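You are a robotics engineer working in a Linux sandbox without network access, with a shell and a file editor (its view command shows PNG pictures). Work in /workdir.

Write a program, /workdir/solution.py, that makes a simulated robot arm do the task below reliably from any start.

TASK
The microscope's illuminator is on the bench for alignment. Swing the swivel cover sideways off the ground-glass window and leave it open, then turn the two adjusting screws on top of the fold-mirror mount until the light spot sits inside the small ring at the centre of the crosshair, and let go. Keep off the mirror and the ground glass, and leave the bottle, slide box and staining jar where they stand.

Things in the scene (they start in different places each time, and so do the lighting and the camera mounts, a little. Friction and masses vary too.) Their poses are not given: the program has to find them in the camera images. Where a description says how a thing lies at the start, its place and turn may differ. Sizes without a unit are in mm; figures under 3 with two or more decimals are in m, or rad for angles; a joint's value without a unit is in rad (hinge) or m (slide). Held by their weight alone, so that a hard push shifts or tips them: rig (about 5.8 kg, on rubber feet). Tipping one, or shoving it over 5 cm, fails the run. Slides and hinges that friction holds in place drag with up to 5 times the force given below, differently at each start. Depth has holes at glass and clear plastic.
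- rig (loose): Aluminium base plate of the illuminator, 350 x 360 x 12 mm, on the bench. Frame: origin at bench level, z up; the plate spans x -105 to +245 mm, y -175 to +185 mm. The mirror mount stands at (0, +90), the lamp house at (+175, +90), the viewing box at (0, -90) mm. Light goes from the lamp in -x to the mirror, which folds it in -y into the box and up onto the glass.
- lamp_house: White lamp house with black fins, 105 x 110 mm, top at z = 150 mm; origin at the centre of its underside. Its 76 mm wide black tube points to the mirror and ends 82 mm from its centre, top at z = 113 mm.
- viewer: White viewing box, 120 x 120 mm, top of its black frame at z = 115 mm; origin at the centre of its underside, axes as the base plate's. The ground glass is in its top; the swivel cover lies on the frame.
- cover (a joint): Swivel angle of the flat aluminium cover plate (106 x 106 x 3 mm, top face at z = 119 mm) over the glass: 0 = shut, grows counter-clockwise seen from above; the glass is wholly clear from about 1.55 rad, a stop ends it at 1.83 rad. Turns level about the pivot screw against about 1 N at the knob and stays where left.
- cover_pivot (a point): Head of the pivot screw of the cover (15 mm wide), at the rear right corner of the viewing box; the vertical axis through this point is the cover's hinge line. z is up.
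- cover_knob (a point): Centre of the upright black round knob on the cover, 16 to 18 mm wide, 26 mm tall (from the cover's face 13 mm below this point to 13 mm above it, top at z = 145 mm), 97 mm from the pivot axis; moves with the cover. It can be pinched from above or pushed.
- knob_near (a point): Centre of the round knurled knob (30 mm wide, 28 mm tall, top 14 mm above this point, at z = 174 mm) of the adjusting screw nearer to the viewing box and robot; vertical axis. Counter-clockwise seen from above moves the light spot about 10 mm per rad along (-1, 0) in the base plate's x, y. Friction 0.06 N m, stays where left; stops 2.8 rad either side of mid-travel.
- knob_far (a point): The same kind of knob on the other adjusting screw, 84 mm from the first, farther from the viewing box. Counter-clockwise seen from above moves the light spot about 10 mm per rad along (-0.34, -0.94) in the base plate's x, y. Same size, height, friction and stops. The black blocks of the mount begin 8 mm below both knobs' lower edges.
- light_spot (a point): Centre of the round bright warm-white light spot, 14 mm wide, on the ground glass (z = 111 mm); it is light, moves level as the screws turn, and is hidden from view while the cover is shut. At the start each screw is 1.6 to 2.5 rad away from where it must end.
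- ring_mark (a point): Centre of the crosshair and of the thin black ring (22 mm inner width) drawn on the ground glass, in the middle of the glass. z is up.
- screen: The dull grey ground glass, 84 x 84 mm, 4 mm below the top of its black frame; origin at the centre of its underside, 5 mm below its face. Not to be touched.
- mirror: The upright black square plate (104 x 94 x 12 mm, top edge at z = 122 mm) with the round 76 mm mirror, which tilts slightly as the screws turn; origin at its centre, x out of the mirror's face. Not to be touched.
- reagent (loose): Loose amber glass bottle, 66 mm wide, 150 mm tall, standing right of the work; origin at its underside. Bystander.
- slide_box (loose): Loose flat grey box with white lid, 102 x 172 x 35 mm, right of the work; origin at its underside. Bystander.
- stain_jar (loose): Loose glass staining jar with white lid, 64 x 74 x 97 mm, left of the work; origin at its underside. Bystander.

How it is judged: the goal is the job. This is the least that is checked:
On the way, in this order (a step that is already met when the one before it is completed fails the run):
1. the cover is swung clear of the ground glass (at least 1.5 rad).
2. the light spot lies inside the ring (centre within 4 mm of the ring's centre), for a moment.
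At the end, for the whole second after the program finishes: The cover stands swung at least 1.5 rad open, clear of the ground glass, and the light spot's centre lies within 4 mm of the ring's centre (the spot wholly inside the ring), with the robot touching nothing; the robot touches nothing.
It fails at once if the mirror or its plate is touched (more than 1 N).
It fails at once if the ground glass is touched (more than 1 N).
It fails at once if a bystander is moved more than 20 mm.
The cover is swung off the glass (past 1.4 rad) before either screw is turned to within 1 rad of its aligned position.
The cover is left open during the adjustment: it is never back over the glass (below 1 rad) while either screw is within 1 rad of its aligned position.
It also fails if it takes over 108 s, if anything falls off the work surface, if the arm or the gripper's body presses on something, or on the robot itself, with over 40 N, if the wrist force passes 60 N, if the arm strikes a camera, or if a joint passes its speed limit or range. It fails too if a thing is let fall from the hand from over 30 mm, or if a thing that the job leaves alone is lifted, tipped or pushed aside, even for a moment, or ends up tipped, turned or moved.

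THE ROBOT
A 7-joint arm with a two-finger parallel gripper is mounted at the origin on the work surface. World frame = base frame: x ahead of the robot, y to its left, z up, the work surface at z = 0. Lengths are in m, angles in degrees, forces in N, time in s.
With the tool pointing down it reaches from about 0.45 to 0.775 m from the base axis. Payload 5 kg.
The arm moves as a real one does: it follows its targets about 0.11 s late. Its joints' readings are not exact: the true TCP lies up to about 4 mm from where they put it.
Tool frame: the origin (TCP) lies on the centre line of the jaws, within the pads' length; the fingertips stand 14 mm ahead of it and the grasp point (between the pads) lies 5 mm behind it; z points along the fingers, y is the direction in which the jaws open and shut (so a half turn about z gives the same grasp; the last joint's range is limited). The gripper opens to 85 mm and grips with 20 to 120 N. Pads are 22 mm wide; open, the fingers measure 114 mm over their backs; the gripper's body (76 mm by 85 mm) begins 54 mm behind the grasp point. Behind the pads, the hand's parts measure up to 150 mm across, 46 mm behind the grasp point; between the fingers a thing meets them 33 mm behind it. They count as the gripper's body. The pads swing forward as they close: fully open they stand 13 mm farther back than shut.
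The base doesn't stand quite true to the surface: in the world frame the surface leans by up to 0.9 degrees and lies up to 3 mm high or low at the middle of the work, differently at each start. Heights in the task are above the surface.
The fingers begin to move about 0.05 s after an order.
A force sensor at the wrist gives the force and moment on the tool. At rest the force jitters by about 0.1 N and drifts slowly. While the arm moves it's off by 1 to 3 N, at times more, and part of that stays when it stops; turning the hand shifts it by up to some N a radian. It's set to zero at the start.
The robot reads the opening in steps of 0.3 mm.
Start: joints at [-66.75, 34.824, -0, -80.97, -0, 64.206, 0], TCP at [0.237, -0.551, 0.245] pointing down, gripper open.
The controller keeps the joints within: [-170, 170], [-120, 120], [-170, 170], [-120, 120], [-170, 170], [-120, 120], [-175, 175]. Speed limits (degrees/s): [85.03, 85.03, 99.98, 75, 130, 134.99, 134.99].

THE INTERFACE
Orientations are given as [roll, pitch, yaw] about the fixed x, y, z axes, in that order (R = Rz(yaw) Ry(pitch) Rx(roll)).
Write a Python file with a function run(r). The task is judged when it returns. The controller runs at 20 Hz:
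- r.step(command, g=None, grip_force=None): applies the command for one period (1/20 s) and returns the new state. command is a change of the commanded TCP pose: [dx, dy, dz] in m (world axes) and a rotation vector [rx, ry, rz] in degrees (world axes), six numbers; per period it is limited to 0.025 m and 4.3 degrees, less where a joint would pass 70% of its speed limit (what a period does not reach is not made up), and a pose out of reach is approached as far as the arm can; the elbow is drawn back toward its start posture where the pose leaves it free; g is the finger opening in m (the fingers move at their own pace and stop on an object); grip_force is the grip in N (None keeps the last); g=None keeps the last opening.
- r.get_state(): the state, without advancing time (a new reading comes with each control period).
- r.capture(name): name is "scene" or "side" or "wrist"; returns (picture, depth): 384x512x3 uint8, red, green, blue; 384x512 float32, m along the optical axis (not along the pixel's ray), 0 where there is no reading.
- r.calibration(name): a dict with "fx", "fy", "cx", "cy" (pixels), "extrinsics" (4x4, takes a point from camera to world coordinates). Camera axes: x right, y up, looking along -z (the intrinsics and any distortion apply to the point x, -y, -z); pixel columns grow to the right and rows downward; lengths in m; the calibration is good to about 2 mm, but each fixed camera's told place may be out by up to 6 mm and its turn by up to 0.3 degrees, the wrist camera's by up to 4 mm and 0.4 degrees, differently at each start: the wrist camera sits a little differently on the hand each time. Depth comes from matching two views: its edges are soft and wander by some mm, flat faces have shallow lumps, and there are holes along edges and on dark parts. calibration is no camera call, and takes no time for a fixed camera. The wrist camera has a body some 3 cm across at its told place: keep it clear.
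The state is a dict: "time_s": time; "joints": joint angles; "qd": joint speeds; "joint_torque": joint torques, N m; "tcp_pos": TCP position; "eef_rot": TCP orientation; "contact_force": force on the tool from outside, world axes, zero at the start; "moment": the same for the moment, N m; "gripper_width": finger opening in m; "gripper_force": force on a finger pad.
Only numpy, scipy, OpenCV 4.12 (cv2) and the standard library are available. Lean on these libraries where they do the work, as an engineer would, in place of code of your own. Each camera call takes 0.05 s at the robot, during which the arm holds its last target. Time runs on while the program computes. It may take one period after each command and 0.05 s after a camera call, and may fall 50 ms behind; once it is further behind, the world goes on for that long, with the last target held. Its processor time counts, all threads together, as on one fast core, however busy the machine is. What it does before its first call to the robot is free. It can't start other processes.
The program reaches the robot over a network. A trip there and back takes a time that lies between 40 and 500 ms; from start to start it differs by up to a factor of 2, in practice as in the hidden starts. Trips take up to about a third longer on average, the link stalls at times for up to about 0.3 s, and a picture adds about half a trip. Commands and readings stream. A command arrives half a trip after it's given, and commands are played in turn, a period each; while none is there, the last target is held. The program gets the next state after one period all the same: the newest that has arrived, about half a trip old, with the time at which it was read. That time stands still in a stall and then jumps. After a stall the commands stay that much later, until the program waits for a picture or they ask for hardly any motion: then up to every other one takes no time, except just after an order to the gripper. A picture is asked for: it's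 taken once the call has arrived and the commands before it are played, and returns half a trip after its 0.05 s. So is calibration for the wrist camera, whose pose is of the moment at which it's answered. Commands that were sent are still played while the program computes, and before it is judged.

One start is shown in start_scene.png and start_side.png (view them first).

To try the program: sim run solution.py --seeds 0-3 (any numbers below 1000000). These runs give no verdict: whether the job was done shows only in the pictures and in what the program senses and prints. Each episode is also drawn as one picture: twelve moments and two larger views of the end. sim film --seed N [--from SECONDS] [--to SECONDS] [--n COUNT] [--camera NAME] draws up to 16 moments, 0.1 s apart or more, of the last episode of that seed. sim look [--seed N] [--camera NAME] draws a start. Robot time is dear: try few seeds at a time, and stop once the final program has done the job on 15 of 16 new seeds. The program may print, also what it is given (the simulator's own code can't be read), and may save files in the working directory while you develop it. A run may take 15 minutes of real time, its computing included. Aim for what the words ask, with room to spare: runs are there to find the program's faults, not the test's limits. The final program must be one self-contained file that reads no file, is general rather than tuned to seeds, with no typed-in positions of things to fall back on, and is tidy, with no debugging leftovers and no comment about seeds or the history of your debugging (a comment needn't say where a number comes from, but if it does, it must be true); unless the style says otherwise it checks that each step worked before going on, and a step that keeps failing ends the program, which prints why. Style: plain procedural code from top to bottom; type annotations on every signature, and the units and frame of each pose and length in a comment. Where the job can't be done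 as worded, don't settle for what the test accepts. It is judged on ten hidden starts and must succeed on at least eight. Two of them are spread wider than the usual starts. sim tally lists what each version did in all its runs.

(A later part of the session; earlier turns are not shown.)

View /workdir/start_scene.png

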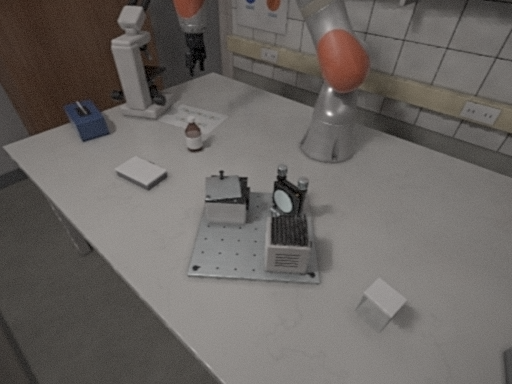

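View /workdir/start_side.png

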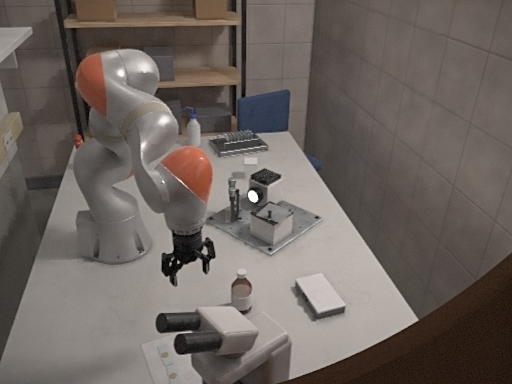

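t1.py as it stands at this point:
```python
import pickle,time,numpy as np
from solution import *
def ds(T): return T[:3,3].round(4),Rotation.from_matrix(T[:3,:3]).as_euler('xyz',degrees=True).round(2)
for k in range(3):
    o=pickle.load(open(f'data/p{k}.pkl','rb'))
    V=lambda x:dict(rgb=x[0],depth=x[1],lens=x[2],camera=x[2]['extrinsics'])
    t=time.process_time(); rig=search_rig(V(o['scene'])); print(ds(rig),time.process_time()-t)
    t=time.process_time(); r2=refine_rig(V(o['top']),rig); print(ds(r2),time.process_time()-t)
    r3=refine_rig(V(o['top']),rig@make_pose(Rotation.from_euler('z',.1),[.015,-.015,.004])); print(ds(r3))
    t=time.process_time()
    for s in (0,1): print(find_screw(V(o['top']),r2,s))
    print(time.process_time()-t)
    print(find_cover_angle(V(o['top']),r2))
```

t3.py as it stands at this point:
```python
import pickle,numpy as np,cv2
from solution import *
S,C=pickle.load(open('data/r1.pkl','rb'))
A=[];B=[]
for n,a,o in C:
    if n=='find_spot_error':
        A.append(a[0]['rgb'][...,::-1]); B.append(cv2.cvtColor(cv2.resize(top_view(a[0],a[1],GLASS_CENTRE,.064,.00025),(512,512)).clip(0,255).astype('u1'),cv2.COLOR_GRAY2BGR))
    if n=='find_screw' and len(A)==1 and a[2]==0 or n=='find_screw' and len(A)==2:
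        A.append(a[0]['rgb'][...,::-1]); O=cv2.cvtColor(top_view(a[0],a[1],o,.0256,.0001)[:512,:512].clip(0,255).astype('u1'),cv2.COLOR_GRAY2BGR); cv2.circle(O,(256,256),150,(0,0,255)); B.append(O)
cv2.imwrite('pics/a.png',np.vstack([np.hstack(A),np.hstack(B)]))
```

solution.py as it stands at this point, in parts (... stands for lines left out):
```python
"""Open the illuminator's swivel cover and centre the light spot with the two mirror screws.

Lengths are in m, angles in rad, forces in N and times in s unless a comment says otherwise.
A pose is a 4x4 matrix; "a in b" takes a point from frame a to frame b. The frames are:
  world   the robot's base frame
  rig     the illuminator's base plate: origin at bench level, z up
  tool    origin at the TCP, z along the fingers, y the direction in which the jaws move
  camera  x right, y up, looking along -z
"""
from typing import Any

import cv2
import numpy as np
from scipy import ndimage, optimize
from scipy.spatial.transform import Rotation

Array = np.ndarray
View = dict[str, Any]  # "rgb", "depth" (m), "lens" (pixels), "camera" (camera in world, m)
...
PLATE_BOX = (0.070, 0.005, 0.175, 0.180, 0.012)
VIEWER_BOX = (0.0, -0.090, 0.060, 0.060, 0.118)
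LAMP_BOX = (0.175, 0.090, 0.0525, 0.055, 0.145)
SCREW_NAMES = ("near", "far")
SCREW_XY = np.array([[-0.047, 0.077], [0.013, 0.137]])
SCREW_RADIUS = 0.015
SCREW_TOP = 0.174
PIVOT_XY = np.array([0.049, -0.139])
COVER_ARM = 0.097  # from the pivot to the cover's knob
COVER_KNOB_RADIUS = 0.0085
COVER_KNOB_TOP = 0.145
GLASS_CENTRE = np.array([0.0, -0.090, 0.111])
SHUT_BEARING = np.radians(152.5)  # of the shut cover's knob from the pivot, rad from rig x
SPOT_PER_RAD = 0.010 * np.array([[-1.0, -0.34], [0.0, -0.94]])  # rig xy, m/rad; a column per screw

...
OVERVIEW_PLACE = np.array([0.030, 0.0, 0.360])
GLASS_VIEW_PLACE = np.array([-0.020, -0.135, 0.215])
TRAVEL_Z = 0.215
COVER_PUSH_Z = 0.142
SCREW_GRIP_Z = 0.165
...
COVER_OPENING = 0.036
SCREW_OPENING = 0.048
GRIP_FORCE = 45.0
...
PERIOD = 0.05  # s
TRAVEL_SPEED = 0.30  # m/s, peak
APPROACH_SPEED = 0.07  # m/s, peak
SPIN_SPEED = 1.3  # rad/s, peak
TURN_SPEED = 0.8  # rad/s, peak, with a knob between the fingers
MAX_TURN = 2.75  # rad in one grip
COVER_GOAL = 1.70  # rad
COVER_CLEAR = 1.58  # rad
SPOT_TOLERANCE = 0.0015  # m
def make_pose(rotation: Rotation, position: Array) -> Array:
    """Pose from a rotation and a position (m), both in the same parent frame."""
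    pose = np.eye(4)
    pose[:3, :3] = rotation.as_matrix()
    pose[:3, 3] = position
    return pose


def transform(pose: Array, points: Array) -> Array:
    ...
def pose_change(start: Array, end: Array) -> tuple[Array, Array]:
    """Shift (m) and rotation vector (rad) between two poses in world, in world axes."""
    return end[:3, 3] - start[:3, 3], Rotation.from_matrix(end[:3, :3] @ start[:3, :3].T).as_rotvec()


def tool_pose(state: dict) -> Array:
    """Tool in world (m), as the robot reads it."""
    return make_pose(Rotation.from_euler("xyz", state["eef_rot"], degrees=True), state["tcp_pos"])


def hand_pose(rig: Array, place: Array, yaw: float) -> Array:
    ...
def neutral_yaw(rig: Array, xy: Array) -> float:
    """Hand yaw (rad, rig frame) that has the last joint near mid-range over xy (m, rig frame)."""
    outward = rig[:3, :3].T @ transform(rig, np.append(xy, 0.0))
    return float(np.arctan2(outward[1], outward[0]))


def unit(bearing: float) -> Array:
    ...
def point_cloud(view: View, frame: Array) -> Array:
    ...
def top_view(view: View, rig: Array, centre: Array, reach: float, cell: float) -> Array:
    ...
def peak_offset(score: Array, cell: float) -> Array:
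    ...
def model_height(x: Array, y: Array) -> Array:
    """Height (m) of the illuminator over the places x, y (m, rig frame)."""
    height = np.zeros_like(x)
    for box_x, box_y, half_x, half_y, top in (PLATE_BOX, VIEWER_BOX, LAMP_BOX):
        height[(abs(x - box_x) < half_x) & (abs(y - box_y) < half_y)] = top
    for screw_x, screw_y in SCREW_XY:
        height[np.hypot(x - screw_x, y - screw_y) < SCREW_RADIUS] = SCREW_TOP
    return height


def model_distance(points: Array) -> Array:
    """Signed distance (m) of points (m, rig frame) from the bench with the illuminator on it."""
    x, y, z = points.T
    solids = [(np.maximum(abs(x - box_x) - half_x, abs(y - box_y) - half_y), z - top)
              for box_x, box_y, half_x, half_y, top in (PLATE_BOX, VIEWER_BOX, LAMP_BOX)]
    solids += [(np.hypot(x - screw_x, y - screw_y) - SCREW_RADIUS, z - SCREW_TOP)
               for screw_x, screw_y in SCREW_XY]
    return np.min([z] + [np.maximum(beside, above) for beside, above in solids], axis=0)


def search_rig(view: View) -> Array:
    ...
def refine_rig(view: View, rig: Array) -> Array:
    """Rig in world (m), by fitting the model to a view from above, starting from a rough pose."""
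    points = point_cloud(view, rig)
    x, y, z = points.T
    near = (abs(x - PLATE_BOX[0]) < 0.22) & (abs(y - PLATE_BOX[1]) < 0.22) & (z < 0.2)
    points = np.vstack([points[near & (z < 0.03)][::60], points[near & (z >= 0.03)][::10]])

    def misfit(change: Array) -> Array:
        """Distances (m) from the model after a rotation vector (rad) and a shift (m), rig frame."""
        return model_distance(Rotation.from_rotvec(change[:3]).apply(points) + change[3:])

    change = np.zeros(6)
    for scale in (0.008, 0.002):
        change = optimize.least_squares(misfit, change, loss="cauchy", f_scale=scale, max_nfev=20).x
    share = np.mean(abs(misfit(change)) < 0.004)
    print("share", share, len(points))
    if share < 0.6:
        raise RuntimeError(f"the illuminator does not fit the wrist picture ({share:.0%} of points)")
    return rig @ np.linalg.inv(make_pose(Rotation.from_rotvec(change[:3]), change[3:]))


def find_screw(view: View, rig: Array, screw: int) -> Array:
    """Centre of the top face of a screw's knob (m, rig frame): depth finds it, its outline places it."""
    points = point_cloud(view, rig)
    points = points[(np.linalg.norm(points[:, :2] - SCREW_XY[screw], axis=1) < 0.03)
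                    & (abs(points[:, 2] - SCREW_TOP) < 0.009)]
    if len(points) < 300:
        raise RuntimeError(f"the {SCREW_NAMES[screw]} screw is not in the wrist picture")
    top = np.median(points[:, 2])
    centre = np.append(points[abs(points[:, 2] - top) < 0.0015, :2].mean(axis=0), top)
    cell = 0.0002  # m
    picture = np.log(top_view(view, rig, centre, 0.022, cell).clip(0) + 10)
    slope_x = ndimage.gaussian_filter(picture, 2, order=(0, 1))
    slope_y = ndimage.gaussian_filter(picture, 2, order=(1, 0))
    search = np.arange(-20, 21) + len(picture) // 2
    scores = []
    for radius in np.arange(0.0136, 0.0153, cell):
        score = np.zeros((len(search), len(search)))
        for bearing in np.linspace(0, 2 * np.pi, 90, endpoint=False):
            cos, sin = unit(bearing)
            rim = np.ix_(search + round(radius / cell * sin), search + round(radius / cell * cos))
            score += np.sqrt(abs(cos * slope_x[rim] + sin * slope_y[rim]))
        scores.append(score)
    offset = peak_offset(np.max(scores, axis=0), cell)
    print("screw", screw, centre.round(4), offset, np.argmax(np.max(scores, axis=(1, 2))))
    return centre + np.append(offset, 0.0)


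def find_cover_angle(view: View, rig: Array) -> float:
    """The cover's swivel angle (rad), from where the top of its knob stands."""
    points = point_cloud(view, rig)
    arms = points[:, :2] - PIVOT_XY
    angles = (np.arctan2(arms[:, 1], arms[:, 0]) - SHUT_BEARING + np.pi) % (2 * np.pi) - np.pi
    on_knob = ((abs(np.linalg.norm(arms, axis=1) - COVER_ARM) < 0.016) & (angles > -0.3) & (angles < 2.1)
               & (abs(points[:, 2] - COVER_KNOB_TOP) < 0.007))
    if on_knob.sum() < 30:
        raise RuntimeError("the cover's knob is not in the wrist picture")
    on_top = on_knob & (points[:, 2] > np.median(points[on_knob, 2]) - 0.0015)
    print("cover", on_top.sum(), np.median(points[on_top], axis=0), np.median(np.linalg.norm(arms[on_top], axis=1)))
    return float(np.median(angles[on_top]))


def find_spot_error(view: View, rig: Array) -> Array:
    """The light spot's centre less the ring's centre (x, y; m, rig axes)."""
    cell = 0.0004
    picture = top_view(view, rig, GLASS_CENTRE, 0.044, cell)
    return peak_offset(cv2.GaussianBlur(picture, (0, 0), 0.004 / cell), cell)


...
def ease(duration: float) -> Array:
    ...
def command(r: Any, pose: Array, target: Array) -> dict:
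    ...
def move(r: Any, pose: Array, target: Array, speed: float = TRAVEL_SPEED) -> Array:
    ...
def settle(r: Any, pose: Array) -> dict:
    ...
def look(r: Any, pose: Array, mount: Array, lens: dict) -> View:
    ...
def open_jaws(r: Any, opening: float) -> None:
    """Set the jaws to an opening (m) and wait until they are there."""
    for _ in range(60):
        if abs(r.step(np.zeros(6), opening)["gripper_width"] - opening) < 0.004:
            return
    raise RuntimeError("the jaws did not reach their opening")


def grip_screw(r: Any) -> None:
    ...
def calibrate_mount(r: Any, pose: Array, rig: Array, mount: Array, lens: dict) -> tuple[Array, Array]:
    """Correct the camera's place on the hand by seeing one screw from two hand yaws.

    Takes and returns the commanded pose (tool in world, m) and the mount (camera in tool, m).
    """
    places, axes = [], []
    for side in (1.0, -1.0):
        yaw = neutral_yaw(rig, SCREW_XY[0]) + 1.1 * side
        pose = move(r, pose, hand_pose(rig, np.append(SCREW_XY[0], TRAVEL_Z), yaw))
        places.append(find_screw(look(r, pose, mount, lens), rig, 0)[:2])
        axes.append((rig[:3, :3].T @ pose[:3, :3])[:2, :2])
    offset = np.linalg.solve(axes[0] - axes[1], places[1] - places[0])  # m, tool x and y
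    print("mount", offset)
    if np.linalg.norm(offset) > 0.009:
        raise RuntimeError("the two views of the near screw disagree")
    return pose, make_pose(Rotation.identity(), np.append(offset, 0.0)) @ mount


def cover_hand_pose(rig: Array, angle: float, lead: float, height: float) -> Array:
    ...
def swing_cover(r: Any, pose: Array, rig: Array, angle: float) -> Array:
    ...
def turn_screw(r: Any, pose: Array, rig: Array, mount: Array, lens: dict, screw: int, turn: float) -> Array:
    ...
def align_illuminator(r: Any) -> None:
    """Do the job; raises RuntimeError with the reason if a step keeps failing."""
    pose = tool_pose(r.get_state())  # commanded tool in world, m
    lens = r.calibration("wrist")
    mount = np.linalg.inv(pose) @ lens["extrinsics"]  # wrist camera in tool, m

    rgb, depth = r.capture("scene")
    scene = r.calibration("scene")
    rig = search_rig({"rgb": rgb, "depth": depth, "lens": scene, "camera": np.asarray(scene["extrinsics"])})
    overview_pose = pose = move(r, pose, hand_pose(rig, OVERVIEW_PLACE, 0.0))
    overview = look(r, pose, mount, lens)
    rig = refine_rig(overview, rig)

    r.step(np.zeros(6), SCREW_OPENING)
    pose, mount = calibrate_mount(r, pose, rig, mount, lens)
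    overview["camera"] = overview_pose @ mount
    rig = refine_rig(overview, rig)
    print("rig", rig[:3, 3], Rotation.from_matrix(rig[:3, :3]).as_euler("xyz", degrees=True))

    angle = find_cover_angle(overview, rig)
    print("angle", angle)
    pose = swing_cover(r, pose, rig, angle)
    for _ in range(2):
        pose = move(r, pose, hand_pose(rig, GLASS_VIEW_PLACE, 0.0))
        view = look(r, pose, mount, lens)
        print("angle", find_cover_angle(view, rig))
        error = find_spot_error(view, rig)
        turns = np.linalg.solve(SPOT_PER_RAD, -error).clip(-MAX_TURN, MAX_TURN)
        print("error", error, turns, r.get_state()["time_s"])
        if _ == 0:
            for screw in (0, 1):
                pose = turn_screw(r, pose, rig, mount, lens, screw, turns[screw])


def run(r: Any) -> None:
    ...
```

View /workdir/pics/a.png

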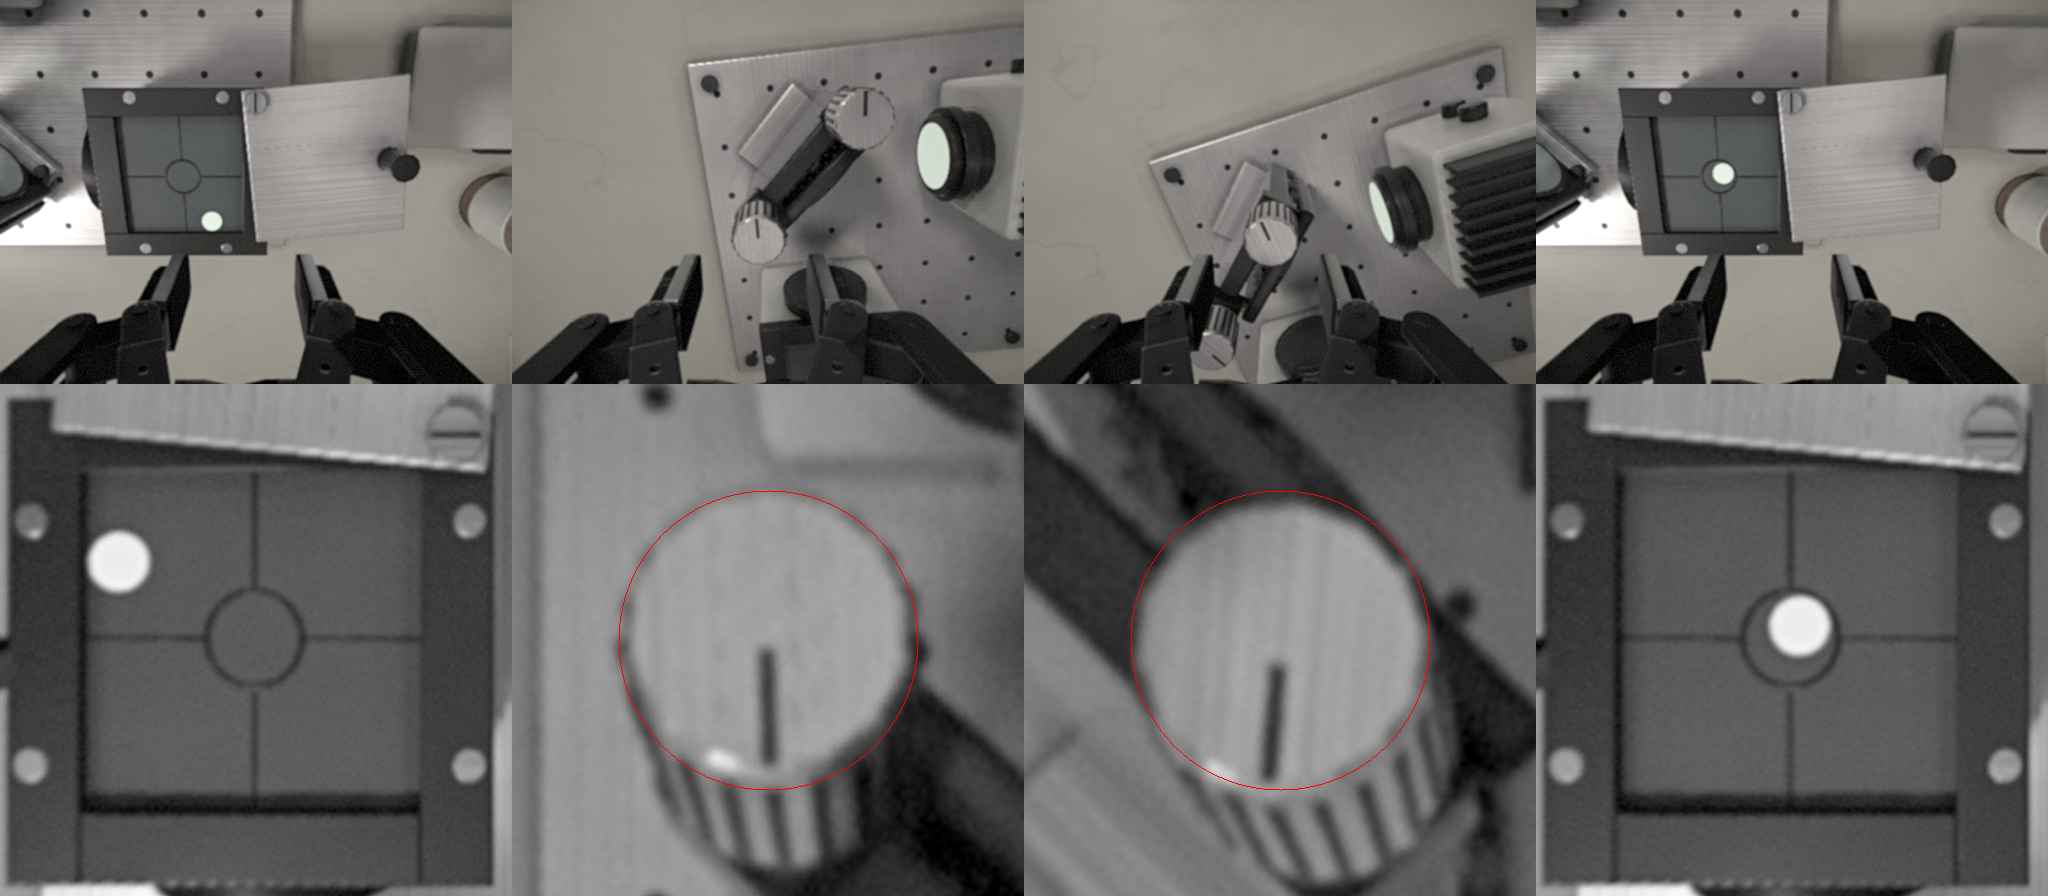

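```bash
cd /workdir; cat > solution.py <<'E'
"""Open the illuminator's swivel cover and centre the light spot with the two mirror screws.

Lengths are in m, angles in rad, forces in N and times in s unless a comment says otherwise.
A pose is a 4x4 matrix; "a in b" takes a point from frame a to frame b. The frames are:
  world   the robot's base frame
  rig     the illuminator's base plate: origin at bench level, z up
  tool    origin at the TCP, z along the fingers, y the direction in which the jaws move
  camera  x right, y up, looking along -z
Throughout, "rig" is the rig in world, "pose" the commanded tool in world, and "r" the robot.
"""
from typing import Any, Callable

import cv2
import numpy as np
from scipy import ndimage, optimize
from scipy.spatial.transform import Rotation

Array = np.ndarray
Camera = dict[str, Any]  # "fx", "fy", "cx", "cy" (pixels); for the wrist also "mount" (camera in tool, m)
View = dict[str, Any]  # a Camera with "rgb", "depth" (m) and "extrinsics" (camera in world, m)

# The illuminator, in the rig frame (m). Boxes are (centre x, centre y, half x, half y, top z).
PLATE_BOX = (0.070, 0.005, 0.175, 0.180, 0.012)
VIEWER_BOX = (0.0, -0.090, 0.060, 0.060, 0.119)
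LAMP_BOX = (0.175, 0.090, 0.0525, 0.055, 0.145)
BOXES = (PLATE_BOX, VIEWER_BOX, LAMP_BOX)
SCREW_NAMES = ("near", "far")
SCREW_XY = np.array([[-0.0455, 0.0765], [0.014, 0.136]])
SCREW_RADIUS = 0.015
SCREW_TOP = 0.174
PIVOT_XY = np.array([0.050, -0.140])
COVER_ARM = 0.097  # from the pivot to the cover's knob
COVER_KNOB_RADIUS = 0.0085
COVER_KNOB_TOP = 0.145
GLASS_CENTRE = np.array([0.0, -0.090, 0.111])
GLASS_HALF_WIDTH = 0.042
RING_RADIUS = 0.0118  # to the middle of the drawn line
SPOT_RADIUS = 0.007
SHUT_BEARING = np.radians(152.5)  # of the shut cover's knob from the pivot, rad from rig x
SPOT_PER_RAD = 0.010 * np.array([[-1.0, -0.34], [0.0, -0.94]])  # rig x, y in m/rad; a column per screw

# TCP places and heights in the rig frame (m).
OVERVIEW_PLACE = np.array([0.030, 0.0, 0.360])
GLASS_VIEW_PLACE = np.array([-0.025, -0.135, 0.215])
TRAVEL_Z = 0.215
COVER_PUSH_Z = 0.142
SCREW_GRIP_Z = 0.165

# The hand.
COVER_OPENING = 0.036  # m
SCREW_OPENING = 0.048  # m
GRIP_FORCE = 45.0  # N
YIELD_RATE = 0.00005  # m/s per N of load on a gripped screw; slow, because the readings come late
MAX_LOAD = 35.0  # N; above this a turn is broken off

# Motion; speeds are peak values.
PERIOD = 0.05  # s
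WAIT_PERIODS = 60  # longest wait for the arm or the jaws
TRAVEL_SPEED = 0.30  # m/s
APPROACH_SPEED = 0.08  # m/s
SPIN_SPEED = 1.35  # rad/s
TURN_SPEED = 0.8  # rad/s, with a knob between the fingers
MAX_TURN = 2.5  # rad in one grip

# The job.
TRIES = 3
COVER_GOAL = 1.71  # rad
COVER_CLEAR = 1.60  # rad
SPOT_TOLERANCE = 0.0015  # m from the ring's centre
MIN_TURN = 0.05  # rad
LAST_TURN_TIME = 90.0  # s; no screw is approached later


# ---------------------------------------------------------------- geometry

def make_pose(rotation: Rotation, position: Array) -> Array:
    """Pose from a rotation and a position (m), both in the same parent frame."""
    pose = np.eye(4)
    pose[:3, :3] = rotation.as_matrix()
    pose[:3, 3] = position
    return pose


def transform(frame: Array, points: Array) -> Array:
    """Points (..., 3; m) given in a frame, expressed in that frame's parent."""
    return points @ frame[:3, :3].T + frame[:3, 3]


def unit(bearing: float) -> Array:
    """Level unit vector (x, y) at a bearing (rad) from the x axis."""
    return np.array([np.cos(bearing), np.sin(bearing)])


def square_grid(reach: float, cell: float) -> tuple[Array, Array]:
    """The x and y (m) of a square grid around zero, out to reach (m) in steps of cell (m)."""
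    steps = np.arange(-round(reach / cell), round(reach / cell) + 1) * cell
    return np.meshgrid(steps, steps)


def pose_change(start: Array, end: Array) -> tuple[Array, Array]:
    """Shift (m) and rotation vector (rad) between two poses in world, in world axes."""
    return end[:3, 3] - start[:3, 3], Rotation.from_matrix(end[:3, :3] @ start[:3, :3].T).as_rotvec()


def tool_pose(state: dict) -> Array:
    """Tool in world (m), as the robot reads it."""
    return make_pose(Rotation.from_euler("xyz", state["eef_rot"], degrees=True), state["tcp_pos"])


def hand_pose(rig: Array, place: Array, yaw: float) -> Array:
    """Tool in world (m), pointing down at the rig; the TCP's place (m) and yaw (rad) are in the rig frame."""
    return rig @ make_pose(Rotation.from_euler("xz", [np.pi, yaw]), place)


def cover_hand_pose(rig: Array, angle: float, lead: float, height: float) -> Array:
    """Tool in world (m), astride the cover's knob at a cover angle (rad).

    The jaws' middle is lead (m) ahead of the knob along its arc, the TCP at height (m, rig frame).
    """
    bearing = SHUT_BEARING + angle
    xy = PIVOT_XY + COVER_ARM * unit(bearing) + lead * unit(bearing + np.pi / 2)
    return hand_pose(rig, np.append(xy, height), bearing - np.pi)


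def neutral_yaw(rig: Array, xy: Array) -> float:
    """Hand yaw (rad, rig frame) that has the last joint near mid-range over xy (m, rig frame)."""
    outward = rig[:3, :3].T @ transform(rig, np.append(xy, 0.0))
    return float(np.arctan2(outward[1], outward[0]))


def model_height(x: Array, y: Array) -> Array:
    """Height (m) of the illuminator over the places x, y (m, rig frame)."""
    height = np.zeros_like(x)
    for box_x, box_y, half_x, half_y, top in BOXES:
        height[(abs(x - box_x) < half_x) & (abs(y - box_y) < half_y)] = top
    for screw_x, screw_y in SCREW_XY:
        height[np.hypot(x - screw_x, y - screw_y) < SCREW_RADIUS] = SCREW_TOP
    return height


def model_distance(points: Array) -> Array:
    """Signed distance (m) of points (m, rig frame) from the bench with the illuminator on it."""
    x, y, z = points.T
    solids = [(np.maximum(abs(x - box_x) - half_x, abs(y - box_y) - half_y), z - top)
              for box_x, box_y, half_x, half_y, top in BOXES]
    solids += [(np.hypot(x - screw_x, y - screw_y) - SCREW_RADIUS, z - SCREW_TOP)
               for screw_x, screw_y in SCREW_XY]
    return np.min([z] + [np.maximum(beside, above) for beside, above in solids], axis=0)


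# ---------------------------------------------------------------- vision
# The find_ functions return None if the picture does not show the thing.

def point_cloud(view: View, frame: Array) -> Array:
    """The view's depth readings as points (n, 3; m) in a frame, itself given in world."""
    rows, columns = np.nonzero(view["depth"] > 0)
    rays = np.column_stack([(columns - view["cx"]) / view["fx"], (view["cy"] - rows) / view["fy"],
                            -np.ones(len(rows))])
    return transform(np.linalg.inv(frame) @ view["extrinsics"], rays * view["depth"][rows, columns, None])


def top_view(view: View, rig: Array, centre: Array, reach: float, cell: float) -> Array:
    """Grey picture of the level square out to reach (m) around centre (m, rig frame).

    A pixel is cell (m) wide; columns run along rig x and rows along rig y.
    """
    x, y = square_grid(reach, cell)
    seen = transform(np.linalg.inv(view["extrinsics"]) @ rig, centre + np.dstack([x, y, 0 * x]))
    columns = view["cx"] - view["fx"] * seen[..., 0] / seen[..., 2]
    rows = view["cy"] + view["fy"] * seen[..., 1] / seen[..., 2]
    grey = cv2.cvtColor(view["rgb"], cv2.COLOR_RGB2GRAY).astype(np.float32)
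    return cv2.remap(grey, columns.astype(np.float32), rows.astype(np.float32), cv2.INTER_LINEAR)


def peak_offset(scores: Array, cell: float) -> Array:
    """Place (x, y; m) of the highest score from the middle of a map whose pixels are cell (m) wide."""
    row, column = np.unravel_index(np.argmax(scores), scores.shape)
    return (np.array([column, row]) - (np.array(scores.shape[::-1]) - 1) / 2) * cell


def find_rig_roughly(view: View) -> Array | None:
    """Rig in world (m), by matching the model to a height map of the bench ahead of the robot."""
    cell = 0.008  # m
    corner = np.array([0.0, -0.72])  # of the height map; m, world
    heights = np.zeros((180, 140), np.float32)  # m, world
    points = point_cloud(view, np.eye(4))
    index = np.round((points[:, :2] - corner) / cell).astype(int)
    keep = (index >= 0).all(1) & (index < heights.shape[::-1]).all(1) & (points[:, 2] < 0.2)
    np.maximum.at(heights, (index[keep, 1], index[keep, 0]), points[keep, 2])
    reach = 33 * cell  # m, from the template's middle to its edge
    x, y = square_grid(reach, cell)
    matches = []
    for yaw in np.radians(np.arange(-180, 180, 4)):
        cos, sin = unit(yaw)
        template = model_height(cos * x + sin * y, cos * y - sin * x).astype(np.float32)
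        _, score, _, pixel = cv2.minMaxLoc(cv2.matchTemplate(heights, template, cv2.TM_CCOEFF_NORMED))
        matches.append((score, yaw, pixel))
    score, yaw, pixel = max(matches)
    if score < 0.55:
        return None
    return make_pose(Rotation.from_euler("z", yaw), np.append(corner + reach + np.array(pixel) * cell, 0.0))


def find_rig(view: View, rig: Array) -> Array | None:
    """Rig in world (m), by fitting the model to a view from above, starting from a rough pose."""
    points = point_cloud(view, rig)
    x, y, z = points.T
    near = (abs(x - PLATE_BOX[0]) < 0.22) & (abs(y - PLATE_BOX[1]) < 0.22) & (z < 0.2)
    tall = points[near & (z >= 0.03)][::12]
    if len(tall) < 500:
        return None
    points = np.vstack([tall, points[near & (z < 0.03)][::30]])

    def misfit(change: Array) -> Array:
        """Distances (m) from the model after a rotation vector (rad) and a shift (m), rig frame."""
        return model_distance(Rotation.from_rotvec(change[:3]).apply(points) + change[3:])

    change = np.zeros(6)
    for scale in (0.008, 0.002):  # m
        change = optimize.least_squares(misfit, change, loss="cauchy", f_scale=scale, max_nfev=20).x
    if np.mean(abs(misfit(change)[:len(tall)]) < 0.005) < 0.4:
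        return None
    return rig @ np.linalg.inv(make_pose(Rotation.from_rotvec(change[:3]), change[3:]))


def find_screw(view: View, rig: Array, screw: int) -> Array | None:
    """Centre of the top face of a screw's knob (m, rig frame): depth finds it, its outline places it."""
    points = point_cloud(view, rig)
    points = points[(np.linalg.norm(points[:, :2] - SCREW_XY[screw], axis=1) < 0.03)
                    & (abs(points[:, 2] - SCREW_TOP) < 0.009)]
    if len(points) < 600:
        return None
    top = np.median(points[:, 2])
    centre = np.append(points[abs(points[:, 2] - top) < 0.0015, :2].mean(axis=0), top)

    # Score circles by the brightness slope across them; the root lets faint stretches count too.
    cell = 0.0002  # m
    picture = np.log(top_view(view, rig, centre, 0.022, cell) + 10)
    slope_x = ndimage.gaussian_filter(picture, 2, order=(0, 1))
    slope_y = ndimage.gaussian_filter(picture, 2, order=(1, 0))
    search = np.arange(-20, 21) + len(picture) // 2  # pixels
    radii = np.arange(SCREW_RADIUS - 0.0012, SCREW_RADIUS, cell)
    scores = np.zeros((len(radii), len(search), len(search)))
    for score, radius in zip(scores, radii):
        for cos, sin in unit(np.radians(np.arange(0, 360, 4))).T:
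            rim = np.ix_(search + round(radius / cell * sin), search + round(radius / cell * cos))
            score += np.sqrt(abs(cos * slope_x[rim] + sin * slope_y[rim]))
    return centre + np.append(peak_offset(scores.max(axis=0), cell), 0.0)


def find_cover_angle(view: View, rig: Array) -> float | None:
    """The cover's swivel angle (rad), from where the top of its knob stands."""
    points = point_cloud(view, rig)
    arms = points[:, :2] - PIVOT_XY
    angles = (np.arctan2(arms[:, 1], arms[:, 0]) - SHUT_BEARING + np.pi) % (2 * np.pi) - np.pi
    on_knob = ((abs(np.linalg.norm(arms, axis=1) - COVER_ARM) < 0.016) & (angles > -0.3) & (angles < 2.1)
               & (abs(points[:, 2] - COVER_KNOB_TOP) < 0.007))
    if on_knob.sum() < 60:
        return None
    on_top = on_knob & (points[:, 2] > np.median(points[on_knob, 2]) - 0.0015)
    return float(np.median(angles[on_top]))


def find_spot_error(view: View, rig: Array) -> Array | None:
    """The light spot's centre less the ring's centre (x, y; m, rig axes)."""
    cell = 0.0003  # m

    # The ring and crosshair are thin lines darker than the glass.
    picture = top_view(view, rig, GLASS_CENTRE, 0.039, cell)
    glass = float(np.median(picture))
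    lines = cv2.morphologyEx(cv2.GaussianBlur(np.minimum(picture, 1.3 * glass), (0, 0), 1.5),
                             cv2.MORPH_BLACKHAT, np.ones((15, 15), np.uint8))
    x, y = square_grid(0.030, cell)
    beyond_ring = np.hypot(x, y) - RING_RADIUS
    off_line = np.minimum(abs(beyond_ring), np.where(beyond_ring > 0, np.minimum(abs(x), abs(y)), np.inf))
    marks = np.exp(-0.5 * (off_line / 0.0008) ** 2).astype(np.float32)
    scores = cv2.matchTemplate(lines, marks, cv2.TM_CCOEFF_NORMED)
    if scores.max() < 0.4:
        return None
    ring = GLASS_CENTRE + np.append(peak_offset(scores, cell), 0.0)  # m, rig frame

    # The spot is the brightest disc on the glass; the frame may hide a part of it.
    picture = top_view(view, rig, ring, GLASS_HALF_WIDTH, cell)
    picture = np.pad(picture, round(0.012 / cell), constant_values=glass)
    disc = (np.hypot(*square_grid(0.012, cell)) < SPOT_RADIUS + 0.0007).astype(np.float32)
    scores = cv2.matchTemplate(picture, disc, cv2.TM_CCOEFF) / (disc.size * disc.var())  # grey levels
    return peak_offset(scores, cell) if scores.max() > 20 else None


# ---------------------------------------------------------------- robot

def ease(duration: float) -> Array:
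    """Progress (0 to 1) after each period of a smooth move that would take duration (s) at peak speed."""
    count = max(8, int(np.ceil(1.5 * duration / PERIOD)))
    share = np.arange(1, count + 1) / count
    return share * share * (3 - 2 * share)


def step_to(r: Any, pose: Array, target: Array) -> Array:
    """Go from pose to a close target (tool in world, m) in one period; returns the new pose."""
    shift, spin = pose_change(pose, target)
    r.step(np.concatenate([shift, np.degrees(spin)]))
    return target


def move(r: Any, pose: Array, target: Array, speed: float = TRAVEL_SPEED) -> Array:
    """Go straight from pose to target (tool in world, m) at speed (m/s); returns the new pose."""
    shift, spin = pose_change(pose, target)
    progress = ease(np.hypot(np.linalg.norm(shift) / speed, np.linalg.norm(spin) / SPIN_SPEED))
    for share in np.diff(progress, prepend=0.0):
        r.step(np.concatenate([shift, np.degrees(spin)]) * share)
    return target


def settle(r: Any, pose: Array) -> None:
    """Wait until the free hand is at pose (tool in world, m), making up what a speed limit cut off."""
    for _ in range(TRIES):
        for _ in range(WAIT_PERIODS):
            state = r.step(np.zeros(6))
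            shift, spin = pose_change(tool_pose(state), pose)
            if np.linalg.norm(shift) < 0.0005 and np.linalg.norm(spin) < 0.004:
                return
        if np.linalg.norm(state["contact_force"]) > MAX_LOAD / 2:
            raise RuntimeError("the hand is pressing on something")
        move(r, tool_pose(state), pose, APPROACH_SPEED)
    raise RuntimeError("the hand does not reach its target")


def measure(r: Any, camera: Camera, thing: str, finder: Callable[..., Any], *hints: Any) -> Any:
    """Take pictures with a camera at rest until finder(view, *hints) finds the thing; returns its result."""
    for _ in range(TRIES):
        rgb, depth = r.capture(camera["name"])
        view = {**camera, "rgb": rgb, "depth": depth}
        if "mount" in camera:
            view["extrinsics"] = tool_pose(r.get_state()) @ camera["mount"]
        found = finder(view, *hints)
        if found is not None:
            return found
    raise RuntimeError(f"the {camera['name']} camera does not find {thing}")


def open_jaws(r: Any, opening: float) -> None:
    """Set the jaws to an opening (m) and wait until they are there."""
    for _ in range(WAIT_PERIODS):
        if abs(r.step(np.zeros(6), opening)["gripper_width"] - opening) < 0.004:
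            return
    raise RuntimeError("the jaws do not reach their opening")


def grip_screw(r: Any) -> bool:
    """Close the jaws; tells whether they came to hold something as wide as a screw's knob."""
    for _ in range(WAIT_PERIODS):
        state = r.step(np.zeros(6), 0.0, GRIP_FORCE)
        if state["gripper_force"] > 0.6 * GRIP_FORCE and abs(state["gripper_width"] - 2 * SCREW_RADIUS) < 0.005:
            return True
    return False


# ---------------------------------------------------------------- the job

def sight_screw(r: Any, pose: Array, rig: Array, wrist: Camera, screw: int, yaw: float) -> tuple[Array, Array]:
    """Hover over a screw at a hand yaw (rad, rig frame) and find it.

    Returns the new pose (tool in world, m) and the centre of the knob's top (m, rig frame).
    """
    pose = move(r, pose, hand_pose(rig, np.append(SCREW_XY[screw], TRAVEL_Z), yaw))
    settle(r, pose)
    return pose, measure(r, wrist, f"the {SCREW_NAMES[screw]} screw", find_screw, rig, screw)


def measure_mount_offset(r: Any, pose: Array, rig: Array, wrist: Camera) -> tuple[Array, Array]:
    """See one screw from two hand yaws to learn how far the wrist camera sits from its told place.

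    Returns the new pose (tool in world, m) and the camera's offset (m, tool frame).
    """
    for _ in range(TRIES):
        places, axes = [], []
        for swivel in (1.1, -1.1):  # rad
            pose, top = sight_screw(r, pose, rig, wrist, 0, neutral_yaw(rig, SCREW_XY[0]) + swivel)
            places.append(top[:2])
            axes.append((rig[:3, :3].T @ pose[:3, :3])[:2, :2])
        offset = np.linalg.solve(axes[0] - axes[1], places[1] - places[0])
        if np.linalg.norm(offset) < 0.009:
            return pose, np.append(offset, 0.0)
    raise RuntimeError("the two views of the near screw disagree")


def open_cover(r: Any, pose: Array, rig: Array, wrist: Camera) -> Array:
    """Push the cover open with the trailing finger, the jaws loosely astride its knob.

    Ends over the glass; returns the new pose (tool in world, m).
    """
    lead = COVER_OPENING / 2 - COVER_KNOB_RADIUS  # m, at which the trailing pad meets the knob
    angle = 0.0  # rad
    for _ in range(TRIES):
        r.step(np.zeros(6), COVER_OPENING)
        pose = move(r, pose, cover_hand_pose(rig, angle, 0.0, TRAVEL_Z))
        open_jaws(r, COVER_OPENING)
        settle(r, pose)
        angle = measure(r, wrist, "the cover's knob", find_cover_angle, rig)
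        pose = move(r, pose, cover_hand_pose(rig, angle, 0.0, TRAVEL_Z))
        pose = move(r, pose, cover_hand_pose(rig, angle, 0.0, COVER_PUSH_Z), APPROACH_SPEED)
        settle(r, pose)

        pose = move(r, pose, cover_hand_pose(rig, angle, lead, COVER_PUSH_Z), APPROACH_SPEED)
        for share in ease(abs(COVER_GOAL - angle) / TURN_SPEED):
            pose = step_to(r, pose, cover_hand_pose(rig, angle + share * (COVER_GOAL - angle), lead, COVER_PUSH_Z))
        pose = move(r, pose, cover_hand_pose(rig, COVER_GOAL, 0.0, COVER_PUSH_Z), APPROACH_SPEED)
        pose = move(r, pose, cover_hand_pose(rig, COVER_GOAL, 0.0, TRAVEL_Z), TRAVEL_SPEED / 2)

        r.step(np.zeros(6), SCREW_OPENING)
        pose = move(r, pose, hand_pose(rig, GLASS_VIEW_PLACE, 0.0))
        settle(r, pose)
        angle = measure(r, wrist, "the cover's knob", find_cover_angle, rig)
        print(f"The cover stands at {angle:.2f} rad.")
        if angle >= COVER_CLEAR:
            return pose
    raise RuntimeError("the cover does not swing clear of the glass")


def turn_screw(r: Any, pose: Array, rig: Array, wrist: Camera, screw: int, turn: float) -> tuple[Array, float]:
    """Grip a screw, turn it counter-clockwise by turn (rad) while yielding to its load, and let go.

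    Returns the new pose (tool in world, m) and how far the hand turned (rad), which falls short
    if the grip failed or the load grew too large.
    """
    yaw = neutral_yaw(rig, SCREW_XY[screw]) - turn / 2
    pose, top = sight_screw(r, pose, rig, wrist, screw, yaw)
    place = top + [0.0, 0.0, SCREW_GRIP_Z - SCREW_TOP]  # TCP; m, rig frame
    pose = move(r, pose, hand_pose(rig, place, yaw), APPROACH_SPEED)
    settle(r, pose)
    unloaded = np.array(r.get_state()["contact_force"])  # N, world axes
    turned = 0.0
    if grip_screw(r):
        # The last few periods hold the angle, for the arm to catch up before the jaws open.
        for share in np.append(ease(abs(turn) / TURN_SPEED), np.ones(6)):
            load = rig[:3, :3].T @ (r.get_state()["contact_force"] - unloaded)  # N, rig axes
            if np.linalg.norm(load) > MAX_LOAD:
                print(f"The load on the {SCREW_NAMES[screw]} screw is too large; letting go.")
                break
            place = place + YIELD_RATE * PERIOD * load
            turned = share * turn
            pose = step_to(r, pose, hand_pose(rig, place, yaw + turned))
    else:
        print(f"The jaws missed the {SCREW_NAMES[screw]} screw.")
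    open_jaws(r, SCREW_OPENING)
    return move(r, pose, hand_pose(rig, np.append(place[:2], TRAVEL_Z), yaw + turned), TRAVEL_SPEED / 2), turned


def centre_spot(r: Any, pose: Array, rig: Array, wrist: Camera) -> None:
    """Starting over the glass at pose (tool in world, m), turn and look until the spot is centred."""
    gains = np.ones(2)  # each screw's true effect as a share of its nominal one
    error = measure(r, wrist, "the spot and the ring", find_spot_error, rig)  # m, rig axes
    while True:
        print(f"The spot is {1000 * np.linalg.norm(error):.1f} mm from the ring's centre.")
        if np.linalg.norm(error) < SPOT_TOLERANCE:
            return
        turns = (np.linalg.solve(SPOT_PER_RAD, -error) / gains).clip(-MAX_TURN, MAX_TURN)  # rad
        turned = np.zeros(2)  # rad
        if r.get_state()["time_s"] > LAST_TURN_TIME:
            raise RuntimeError("there is no time left to centre the spot further")
        for screw in np.flatnonzero(abs(turns) > MIN_TURN):
            if r.get_state()["time_s"] <= LAST_TURN_TIME:
                pose, turned[screw] = turn_screw(r, pose, rig, wrist, screw, turns[screw])

        pose = move(r, pose, hand_pose(rig, GLASS_VIEW_PLACE, 0.0))
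        settle(r, pose)
        before, error = error, measure(r, wrist, "the spot and the ring", find_spot_error, rig)
        effect = np.linalg.solve(SPOT_PER_RAD, error - before)  # nominal rad
        telling = abs(turned) > 0.8  # rad; a shorter turn says little about the gain
        gains[telling] = (effect[telling] / turned[telling]).clip(0.7, 1.4)


def align_illuminator(r: Any) -> None:
    """Do the job; raises RuntimeError with the reason if a step keeps failing."""
    pose = tool_pose(r.get_state())
    scene = {**r.calibration("scene"), "name": "scene"}
    wrist = {**r.calibration("wrist"), "name": "wrist"}
    wrist["mount"] = np.linalg.inv(pose) @ wrist["extrinsics"]

    rig = measure(r, scene, "the illuminator", find_rig_roughly)
    pose = overview_pose = move(r, pose, hand_pose(rig, OVERVIEW_PLACE, 0.0))
    settle(r, pose)
    rig = measure(r, wrist, "the illuminator", find_rig, rig)

    # The camera's offset (m, tool frame) also displaced the rig as it was seen from the overview.
    r.step(np.zeros(6), SCREW_OPENING)
    pose, offset = measure_mount_offset(r, pose, rig, wrist)
    wrist["mount"][:3, 3] += offset
    rig[:3, 3] += overview_pose[:3, :3] @ offset

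    pose = open_cover(r, pose, rig, wrist)
    centre_spot(r, pose, rig, wrist)
    if measure(r, wrist, "the cover's knob", find_cover_angle, rig) < COVER_CLEAR - 0.03:
        raise RuntimeError("the cover has moved back toward the glass")


def run(r: Any) -> None:
    """Do the job, or print why it was given up."""
    try:
        align_illuminator(r)
        print("Done: the cover is open, the spot is centred and the hand is clear.")
    except RuntimeError as reason:
        print(f"Stopped: {reason}.")
E
sed -i 's/("search_rig","refine_rig",/("find_rig_roughly","find_rig",/; s/\[dict(x) if isinstance(x,dict) else x for x in a\]/__import__("copy").deepcopy(list(a))/' wrap.txt
python3 - <<'E'
s=open('/workdir/wrap.txt').read()
s=s.replace("k=len([f for f in os.listdir('/workdir/data') if f[0]=='r'])","import zlib; k='%08x'%zlib.crc32(_calls[0][1][0]['extrinsics'].tobytes())")
open('/workdir/wrap.txt','w').write(s)
E
cat > t1.py <<'E'
import pickle,time,numpy as np
from solution import *
def ds(T): return T[:3,3].round(4),Rotation.from_matrix(T[:3,:3]).as_euler('xyz',degrees=True).round(2)
for k in range(3):
    o=pickle.load(open(f'data/p{k}.pkl','rb'))
    V=lambda x:dict(rgb=x[0],depth=x[1],**x[2])
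    rig=find_rig_roughly(V(o['scene'])); print(ds(find_rig(V(o['top']),rig)))
S,C=pickle.load(open('data/r1.pkl','rb'))
for n,a,o in C:
    v={**a[0]['lens'],**a[0],'extrinsics':a[0]['camera']}
    if n in('find_spot_error','find_screw','find_cover_angle'):
        t=time.process_time(); print(n,o,globals()[n](v,*a[1:]),time.process_time()-t)
E
OMP_NUM_THREADS=1 python3 t1.py
```

```text
(array([4.958e-01, 9.800e-03, 1.000e-04]), array([ 0.36, -0.17, -9.28]))
(array([ 0.5314, -0.0072,  0.0015]), array([ 0.12,  0.68, 12.34]))
(array([ 0.5056, -0.0157,  0.0044]), array([ 0.73, -0.04,  1.4 ]))
find_screw [-0.04265928  0.07580795  0.1729479 ] [-0.04265928  0.07580795  0.1729479 ] 0.043321881000000007
find_screw [-0.04538701  0.07957339  0.17324741] [-0.04538701  0.07957339  0.17324741] 0.03082494899999999
find_cover_angle 0.11654814663058066 0.11015768480924581 0.017768954000000003
find_cover_angle 1.684246032504813 1.6707766263415458 0.01598182300000006
find_spot_error [-0.034  -0.0196] [-0.0339 -0.0192] 0.011402536999999935
find_screw [-0.04534134  0.07740378  0.17309653] [-0.04534134  0.07740378  0.17309673] 0.030490609000000002
find_screw [0.01429816 0.13482478 0.17347613] [0.01429808 0.13481067 0.17348269] 0.030205727999999987
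find_cover_angle 1.6866601123471363 1.6730847882016655 0.016869743999999964
find_spot_error [ 0.002  -0.0036] [ 0.0021 -0.003 ] 0.011399735999999994
```

```bash
cd /workdir; mkdir -p old; mv data/r?.pkl old/; cat solution.py wrap.txt > dev.py; sim run dev.py --seeds 1-4
cat > rep.py <<'E'
import pickle,sys,glob,os,numpy as np,cv2
from solution import *
np.set_printoptions(suppress=True,linewidth=200,precision=1)
fs=sorted(glob.glob('data/r*.pkl'),key=os.path.getmtime)[-int(sys.argv[1]):]
T=[]
for f in fs:
    S,C=pickle.load(open(f,'rb')); print(f,S[-1][2]['time_s'])
    J=np.array([s['joints'] for _,_,s in S]); print(' qmin',J.min(0),'qmax',J.max(0))
    F=np.array([s['contact_force'] for _,_,s in S]); G=np.array([s['gripper_force'] for _,_,s in S]); M=np.array([s['moment'][2] for _,_,s in S])
    lab,n=ndimage.label(G>25)
    print(' grips F',[round(np.linalg.norm(F[lab==i],axis=1).max(),1) for i in range(1,n+1)],'Mz',[round(abs(M[lab==i]).max(),2) for i in range(1,n+1)],'free',np.linalg.norm(F[G<25],axis=1).max().round(1))
    sp=[]
    for n,a,o in C:
        if o is None: print('  NONE',n)
        elif n=='find_rig': print(' rig',o[:3,3]*1000,Rotation.from_matrix(o[:3,:3]).as_euler('xyz',degrees=True), 'rough',a[1][:3,3]*1000,Rotation.from_matrix(a[1][:3,:3]).as_euler('xyz',degrees=True)[2])
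        elif n=='find_screw': print('  s%d'%a[2],(o-np.append(SCREW_XY[a[2]],SCREW_TOP))*1000,end='')
        elif n=='find_cover_angle': print('  cov %.3f'%o,end='')
        elif n=='find_spot_error': print('\n  spot',o*1000,end=''); sp.append(a[0]['rgb'][60:300,60:460,::-1])
    print(); T.append(np.vstack([sp[0],sp[-1]]) if sp else np.zeros((480,400,3),'u1'))
while len(T)%4: T.append(T[0]*0)
cv2.imwrite('pics/a.png',np.vstack([np.hstack(T[i:i+4]) for i in range(0,len(T),4)]))
E
python3 rep.py 4
```

View /workdir/pics/a.png

```text
seed 1: ran (53.5 s, 0.12 s of it while the program computed)
  peaks (forces smoothed over 0.04 s; joint_speed as a share of its limit): {'wrist_N': 12.95, 'joint_speed': 0.52}
  printed:
    The cover stands at 1.70 rad.
    The spot is 31.7 mm from the ring's centre.
    The spot is 3.5 mm from the ring's centre.
    The spot is 1.1 mm from the ring's centre.
    Done: the cover is open, the spot is centred and the hand is clear.
    log 35764794
seed 2: ran (58.18 s, 0.12 s of it while the program computed)
  peaks (forces smoothed over 0.04 s; joint_speed as a share of its limit): {'wrist_N': 10.57, 'joint_speed': 0.58}
  printed:
    The cover stands at 1.69 rad.
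    The spot is 36.0 mm from the ring's centre.
    The spot is 3.5 mm from the ring's centre.
    The spot is 0.8 mm from the ring's centre.
    Done: the cover is open, the spot is centred and the hand is clear.
    log 295486e3
seed 3: ran (53.63 s, 0.07 s of it while the program computed)
  peaks (forces smoothed over 0.04 s; joint_speed as a share of its limit): {'wrist_N': 13.71, 'joint_speed': 0.56}
  printed:
    The cover stands at 1.68 rad.
    The spot is 30.0 mm from the ring's centre.
    The spot is 2.8 mm from the ring's centre.
    The spot is 0.4 mm from the ring's centre.
    Done: the cover is open, the spot is centred and the hand is clear.
    log de57093a
seed 4: ran (59.43 s, 0.05 s of it while the program computed)
  peaks (forces smoothed over 0.04 s; joint_speed as a share of its limit): {'wrist_N': 14.96, 'joint_speed': 0.61}
  printed:
    The cover stands at 1.69 rad.
    The spot is 33.7 mm from the ring's centre.
    The spot is 3.4 mm from the ring's centre.
    The spot is 1.1 mm from the ring's centre.
    Done: the cover is open, the spot is centred and the hand is clear.
    log 556ffc0a
seed 1 drawn, picture: /workdir/pics/film_9_1.png
seed 2 drawn, picture: /workdir/pics/film_9_2.png
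seed 3 drawn, picture: /workdir/pics/film_9_3.png
seed 4 drawn, picture: /workdir/pics/film_9_4.png
4 run
data/rde57093a.pkl 51.6083
 qmin [ -66.8    9.5  -14.4 -117.3  -10.6   39.3  -97.7] qmax [ 37.5  39.6  22.6 -81.    9.4  73.6  61.2]
 grips F [np.float64(17.2), np.float64(10.8), np.float64(17.6), np.float64(10.4)] Mz [np.float64(0.08), np.float64(0.11), np.float64(0.11), np.float64(0.09)] free 6.2
 rig [464.2  82.9   0.1] [ 0.1 -0.9 17.3] rough [472.  88.   0.] 15.999999999999996
  s0 [ 2.2  2.8 -1.1]  s0 [ 1.   0.5 -0.8]  cov 0.083  cov 1.684
  spot [-25.2 -16.2]  s0 [ 2.5  1.5 -0.9]  s1 [ 2.8 -0.4 -0.7]
  spot [ 1.5 -2.4]  s0 [ 1.7  1.9 -0.9]  s1 [ 3.  -0.  -0.7]
  spot [0.3 0.3]  cov 1.683
data/r35764794.pkl 51.475
 qmin [ -66.8   17.6  -17.3 -106.6  -11.6   46.5 -100.3] qmax [ 22.4  49.5  18.6 -71.4  11.2  77.   59.1]
 grips F [np.float64(8.7), np.float64(14.3), np.float64(16.8), np.float64(6.1)] Mz [np.float64(0.13), np.float64(0.11), np.float64(0.06), np.float64(0.12)] free 18.3
 rig [533.  -11.    1.6] [ 0.1  0.8 12.8] rough [544.   0.   0.] 12.000000000000002
  s0 [-0.   0.2 -0.2]  s0 [ 4.6  2.8 -0. ]  cov 0.149  cov 1.701
  spot [-27.6 -15.6]  s0 [ 1.2  2.5 -0.1]  s1 [2.5 0.4 0.2]
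  spot [ 1.8 -3. ]  s0 [ 1.6  2.6 -0.1]  s1 [1.8 1.4 0.3]
  spot [0.6 0.9]  cov 1.697
data/r295486e3.pkl 56.075
 qmin [ -66.8   13.9  -18.5 -113.8   -9.7   39.4  -82.1] qmax [ 26.   36.1  20.7 -81.   12.5  74.2  64.7]
 grips F [np.float64(6.6), np.float64(6.5), np.float64(11.0), np.float64(8.2)] Mz [np.float64(0.08), np.float64(0.08), np.float64(0.08), np.float64(0.08)] free 8.6
 rig [498.9  12.2  -0. ] [ 0.4 -0.2 -9.6] rough [496.  16.   0.] -8.0
  s0 [ 4.1 -1.3 -0.1]  s0 [-0.2  2.1  0.2]  cov 0.043  cov 1.690
  spot [-31.2 -18. ]  s0 [ 0.  -0.3 -0. ]  s1 [-0.5 -0.2  0.5]
  spot [ 1.8 -3. ]  s0 [0.  0.1 0.1]  s1 [-0.3  0.1  0.6]
  spot [0.6 0.6]  cov 1.688
data/r556ffc0a.pkl 57.2333
 qmin [ -66.7   13.8  -17.  -116.5  -10.5   39.4  -75.3] qmax [ 28.2  37.6  20.9 -81.   11.3  74.7  65.2]
 grips F [np.float64(17.8), np.float64(8.3), np.float64(9.2), np.float64(7.2)] Mz [np.float64(0.11), np.float64(0.1), np.float64(0.06), np.float64(0.1)] free 9.0
 rig [494.2  38.9   3.1] [ -0.2   0.4 -14. ] rough [504.  40.   0.] -12.000000000000002
  s0 [ 1.3  3.2 -1.3]  s0 [ 2.1  0.9 -1. ]  cov 0.152  cov 1.690
  spot [-30.  -15.3]  s0 [ 2.9  1.6 -1.3]  s1 [ 2.3  0.  -1. ]
  spot [ 1.5 -3. ]  s0 [ 1.5  0.8 -1.2]  s1 [ 2.1 -0.2 -0.9]
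  spot [0.6 0.9]  cov 1.690
```

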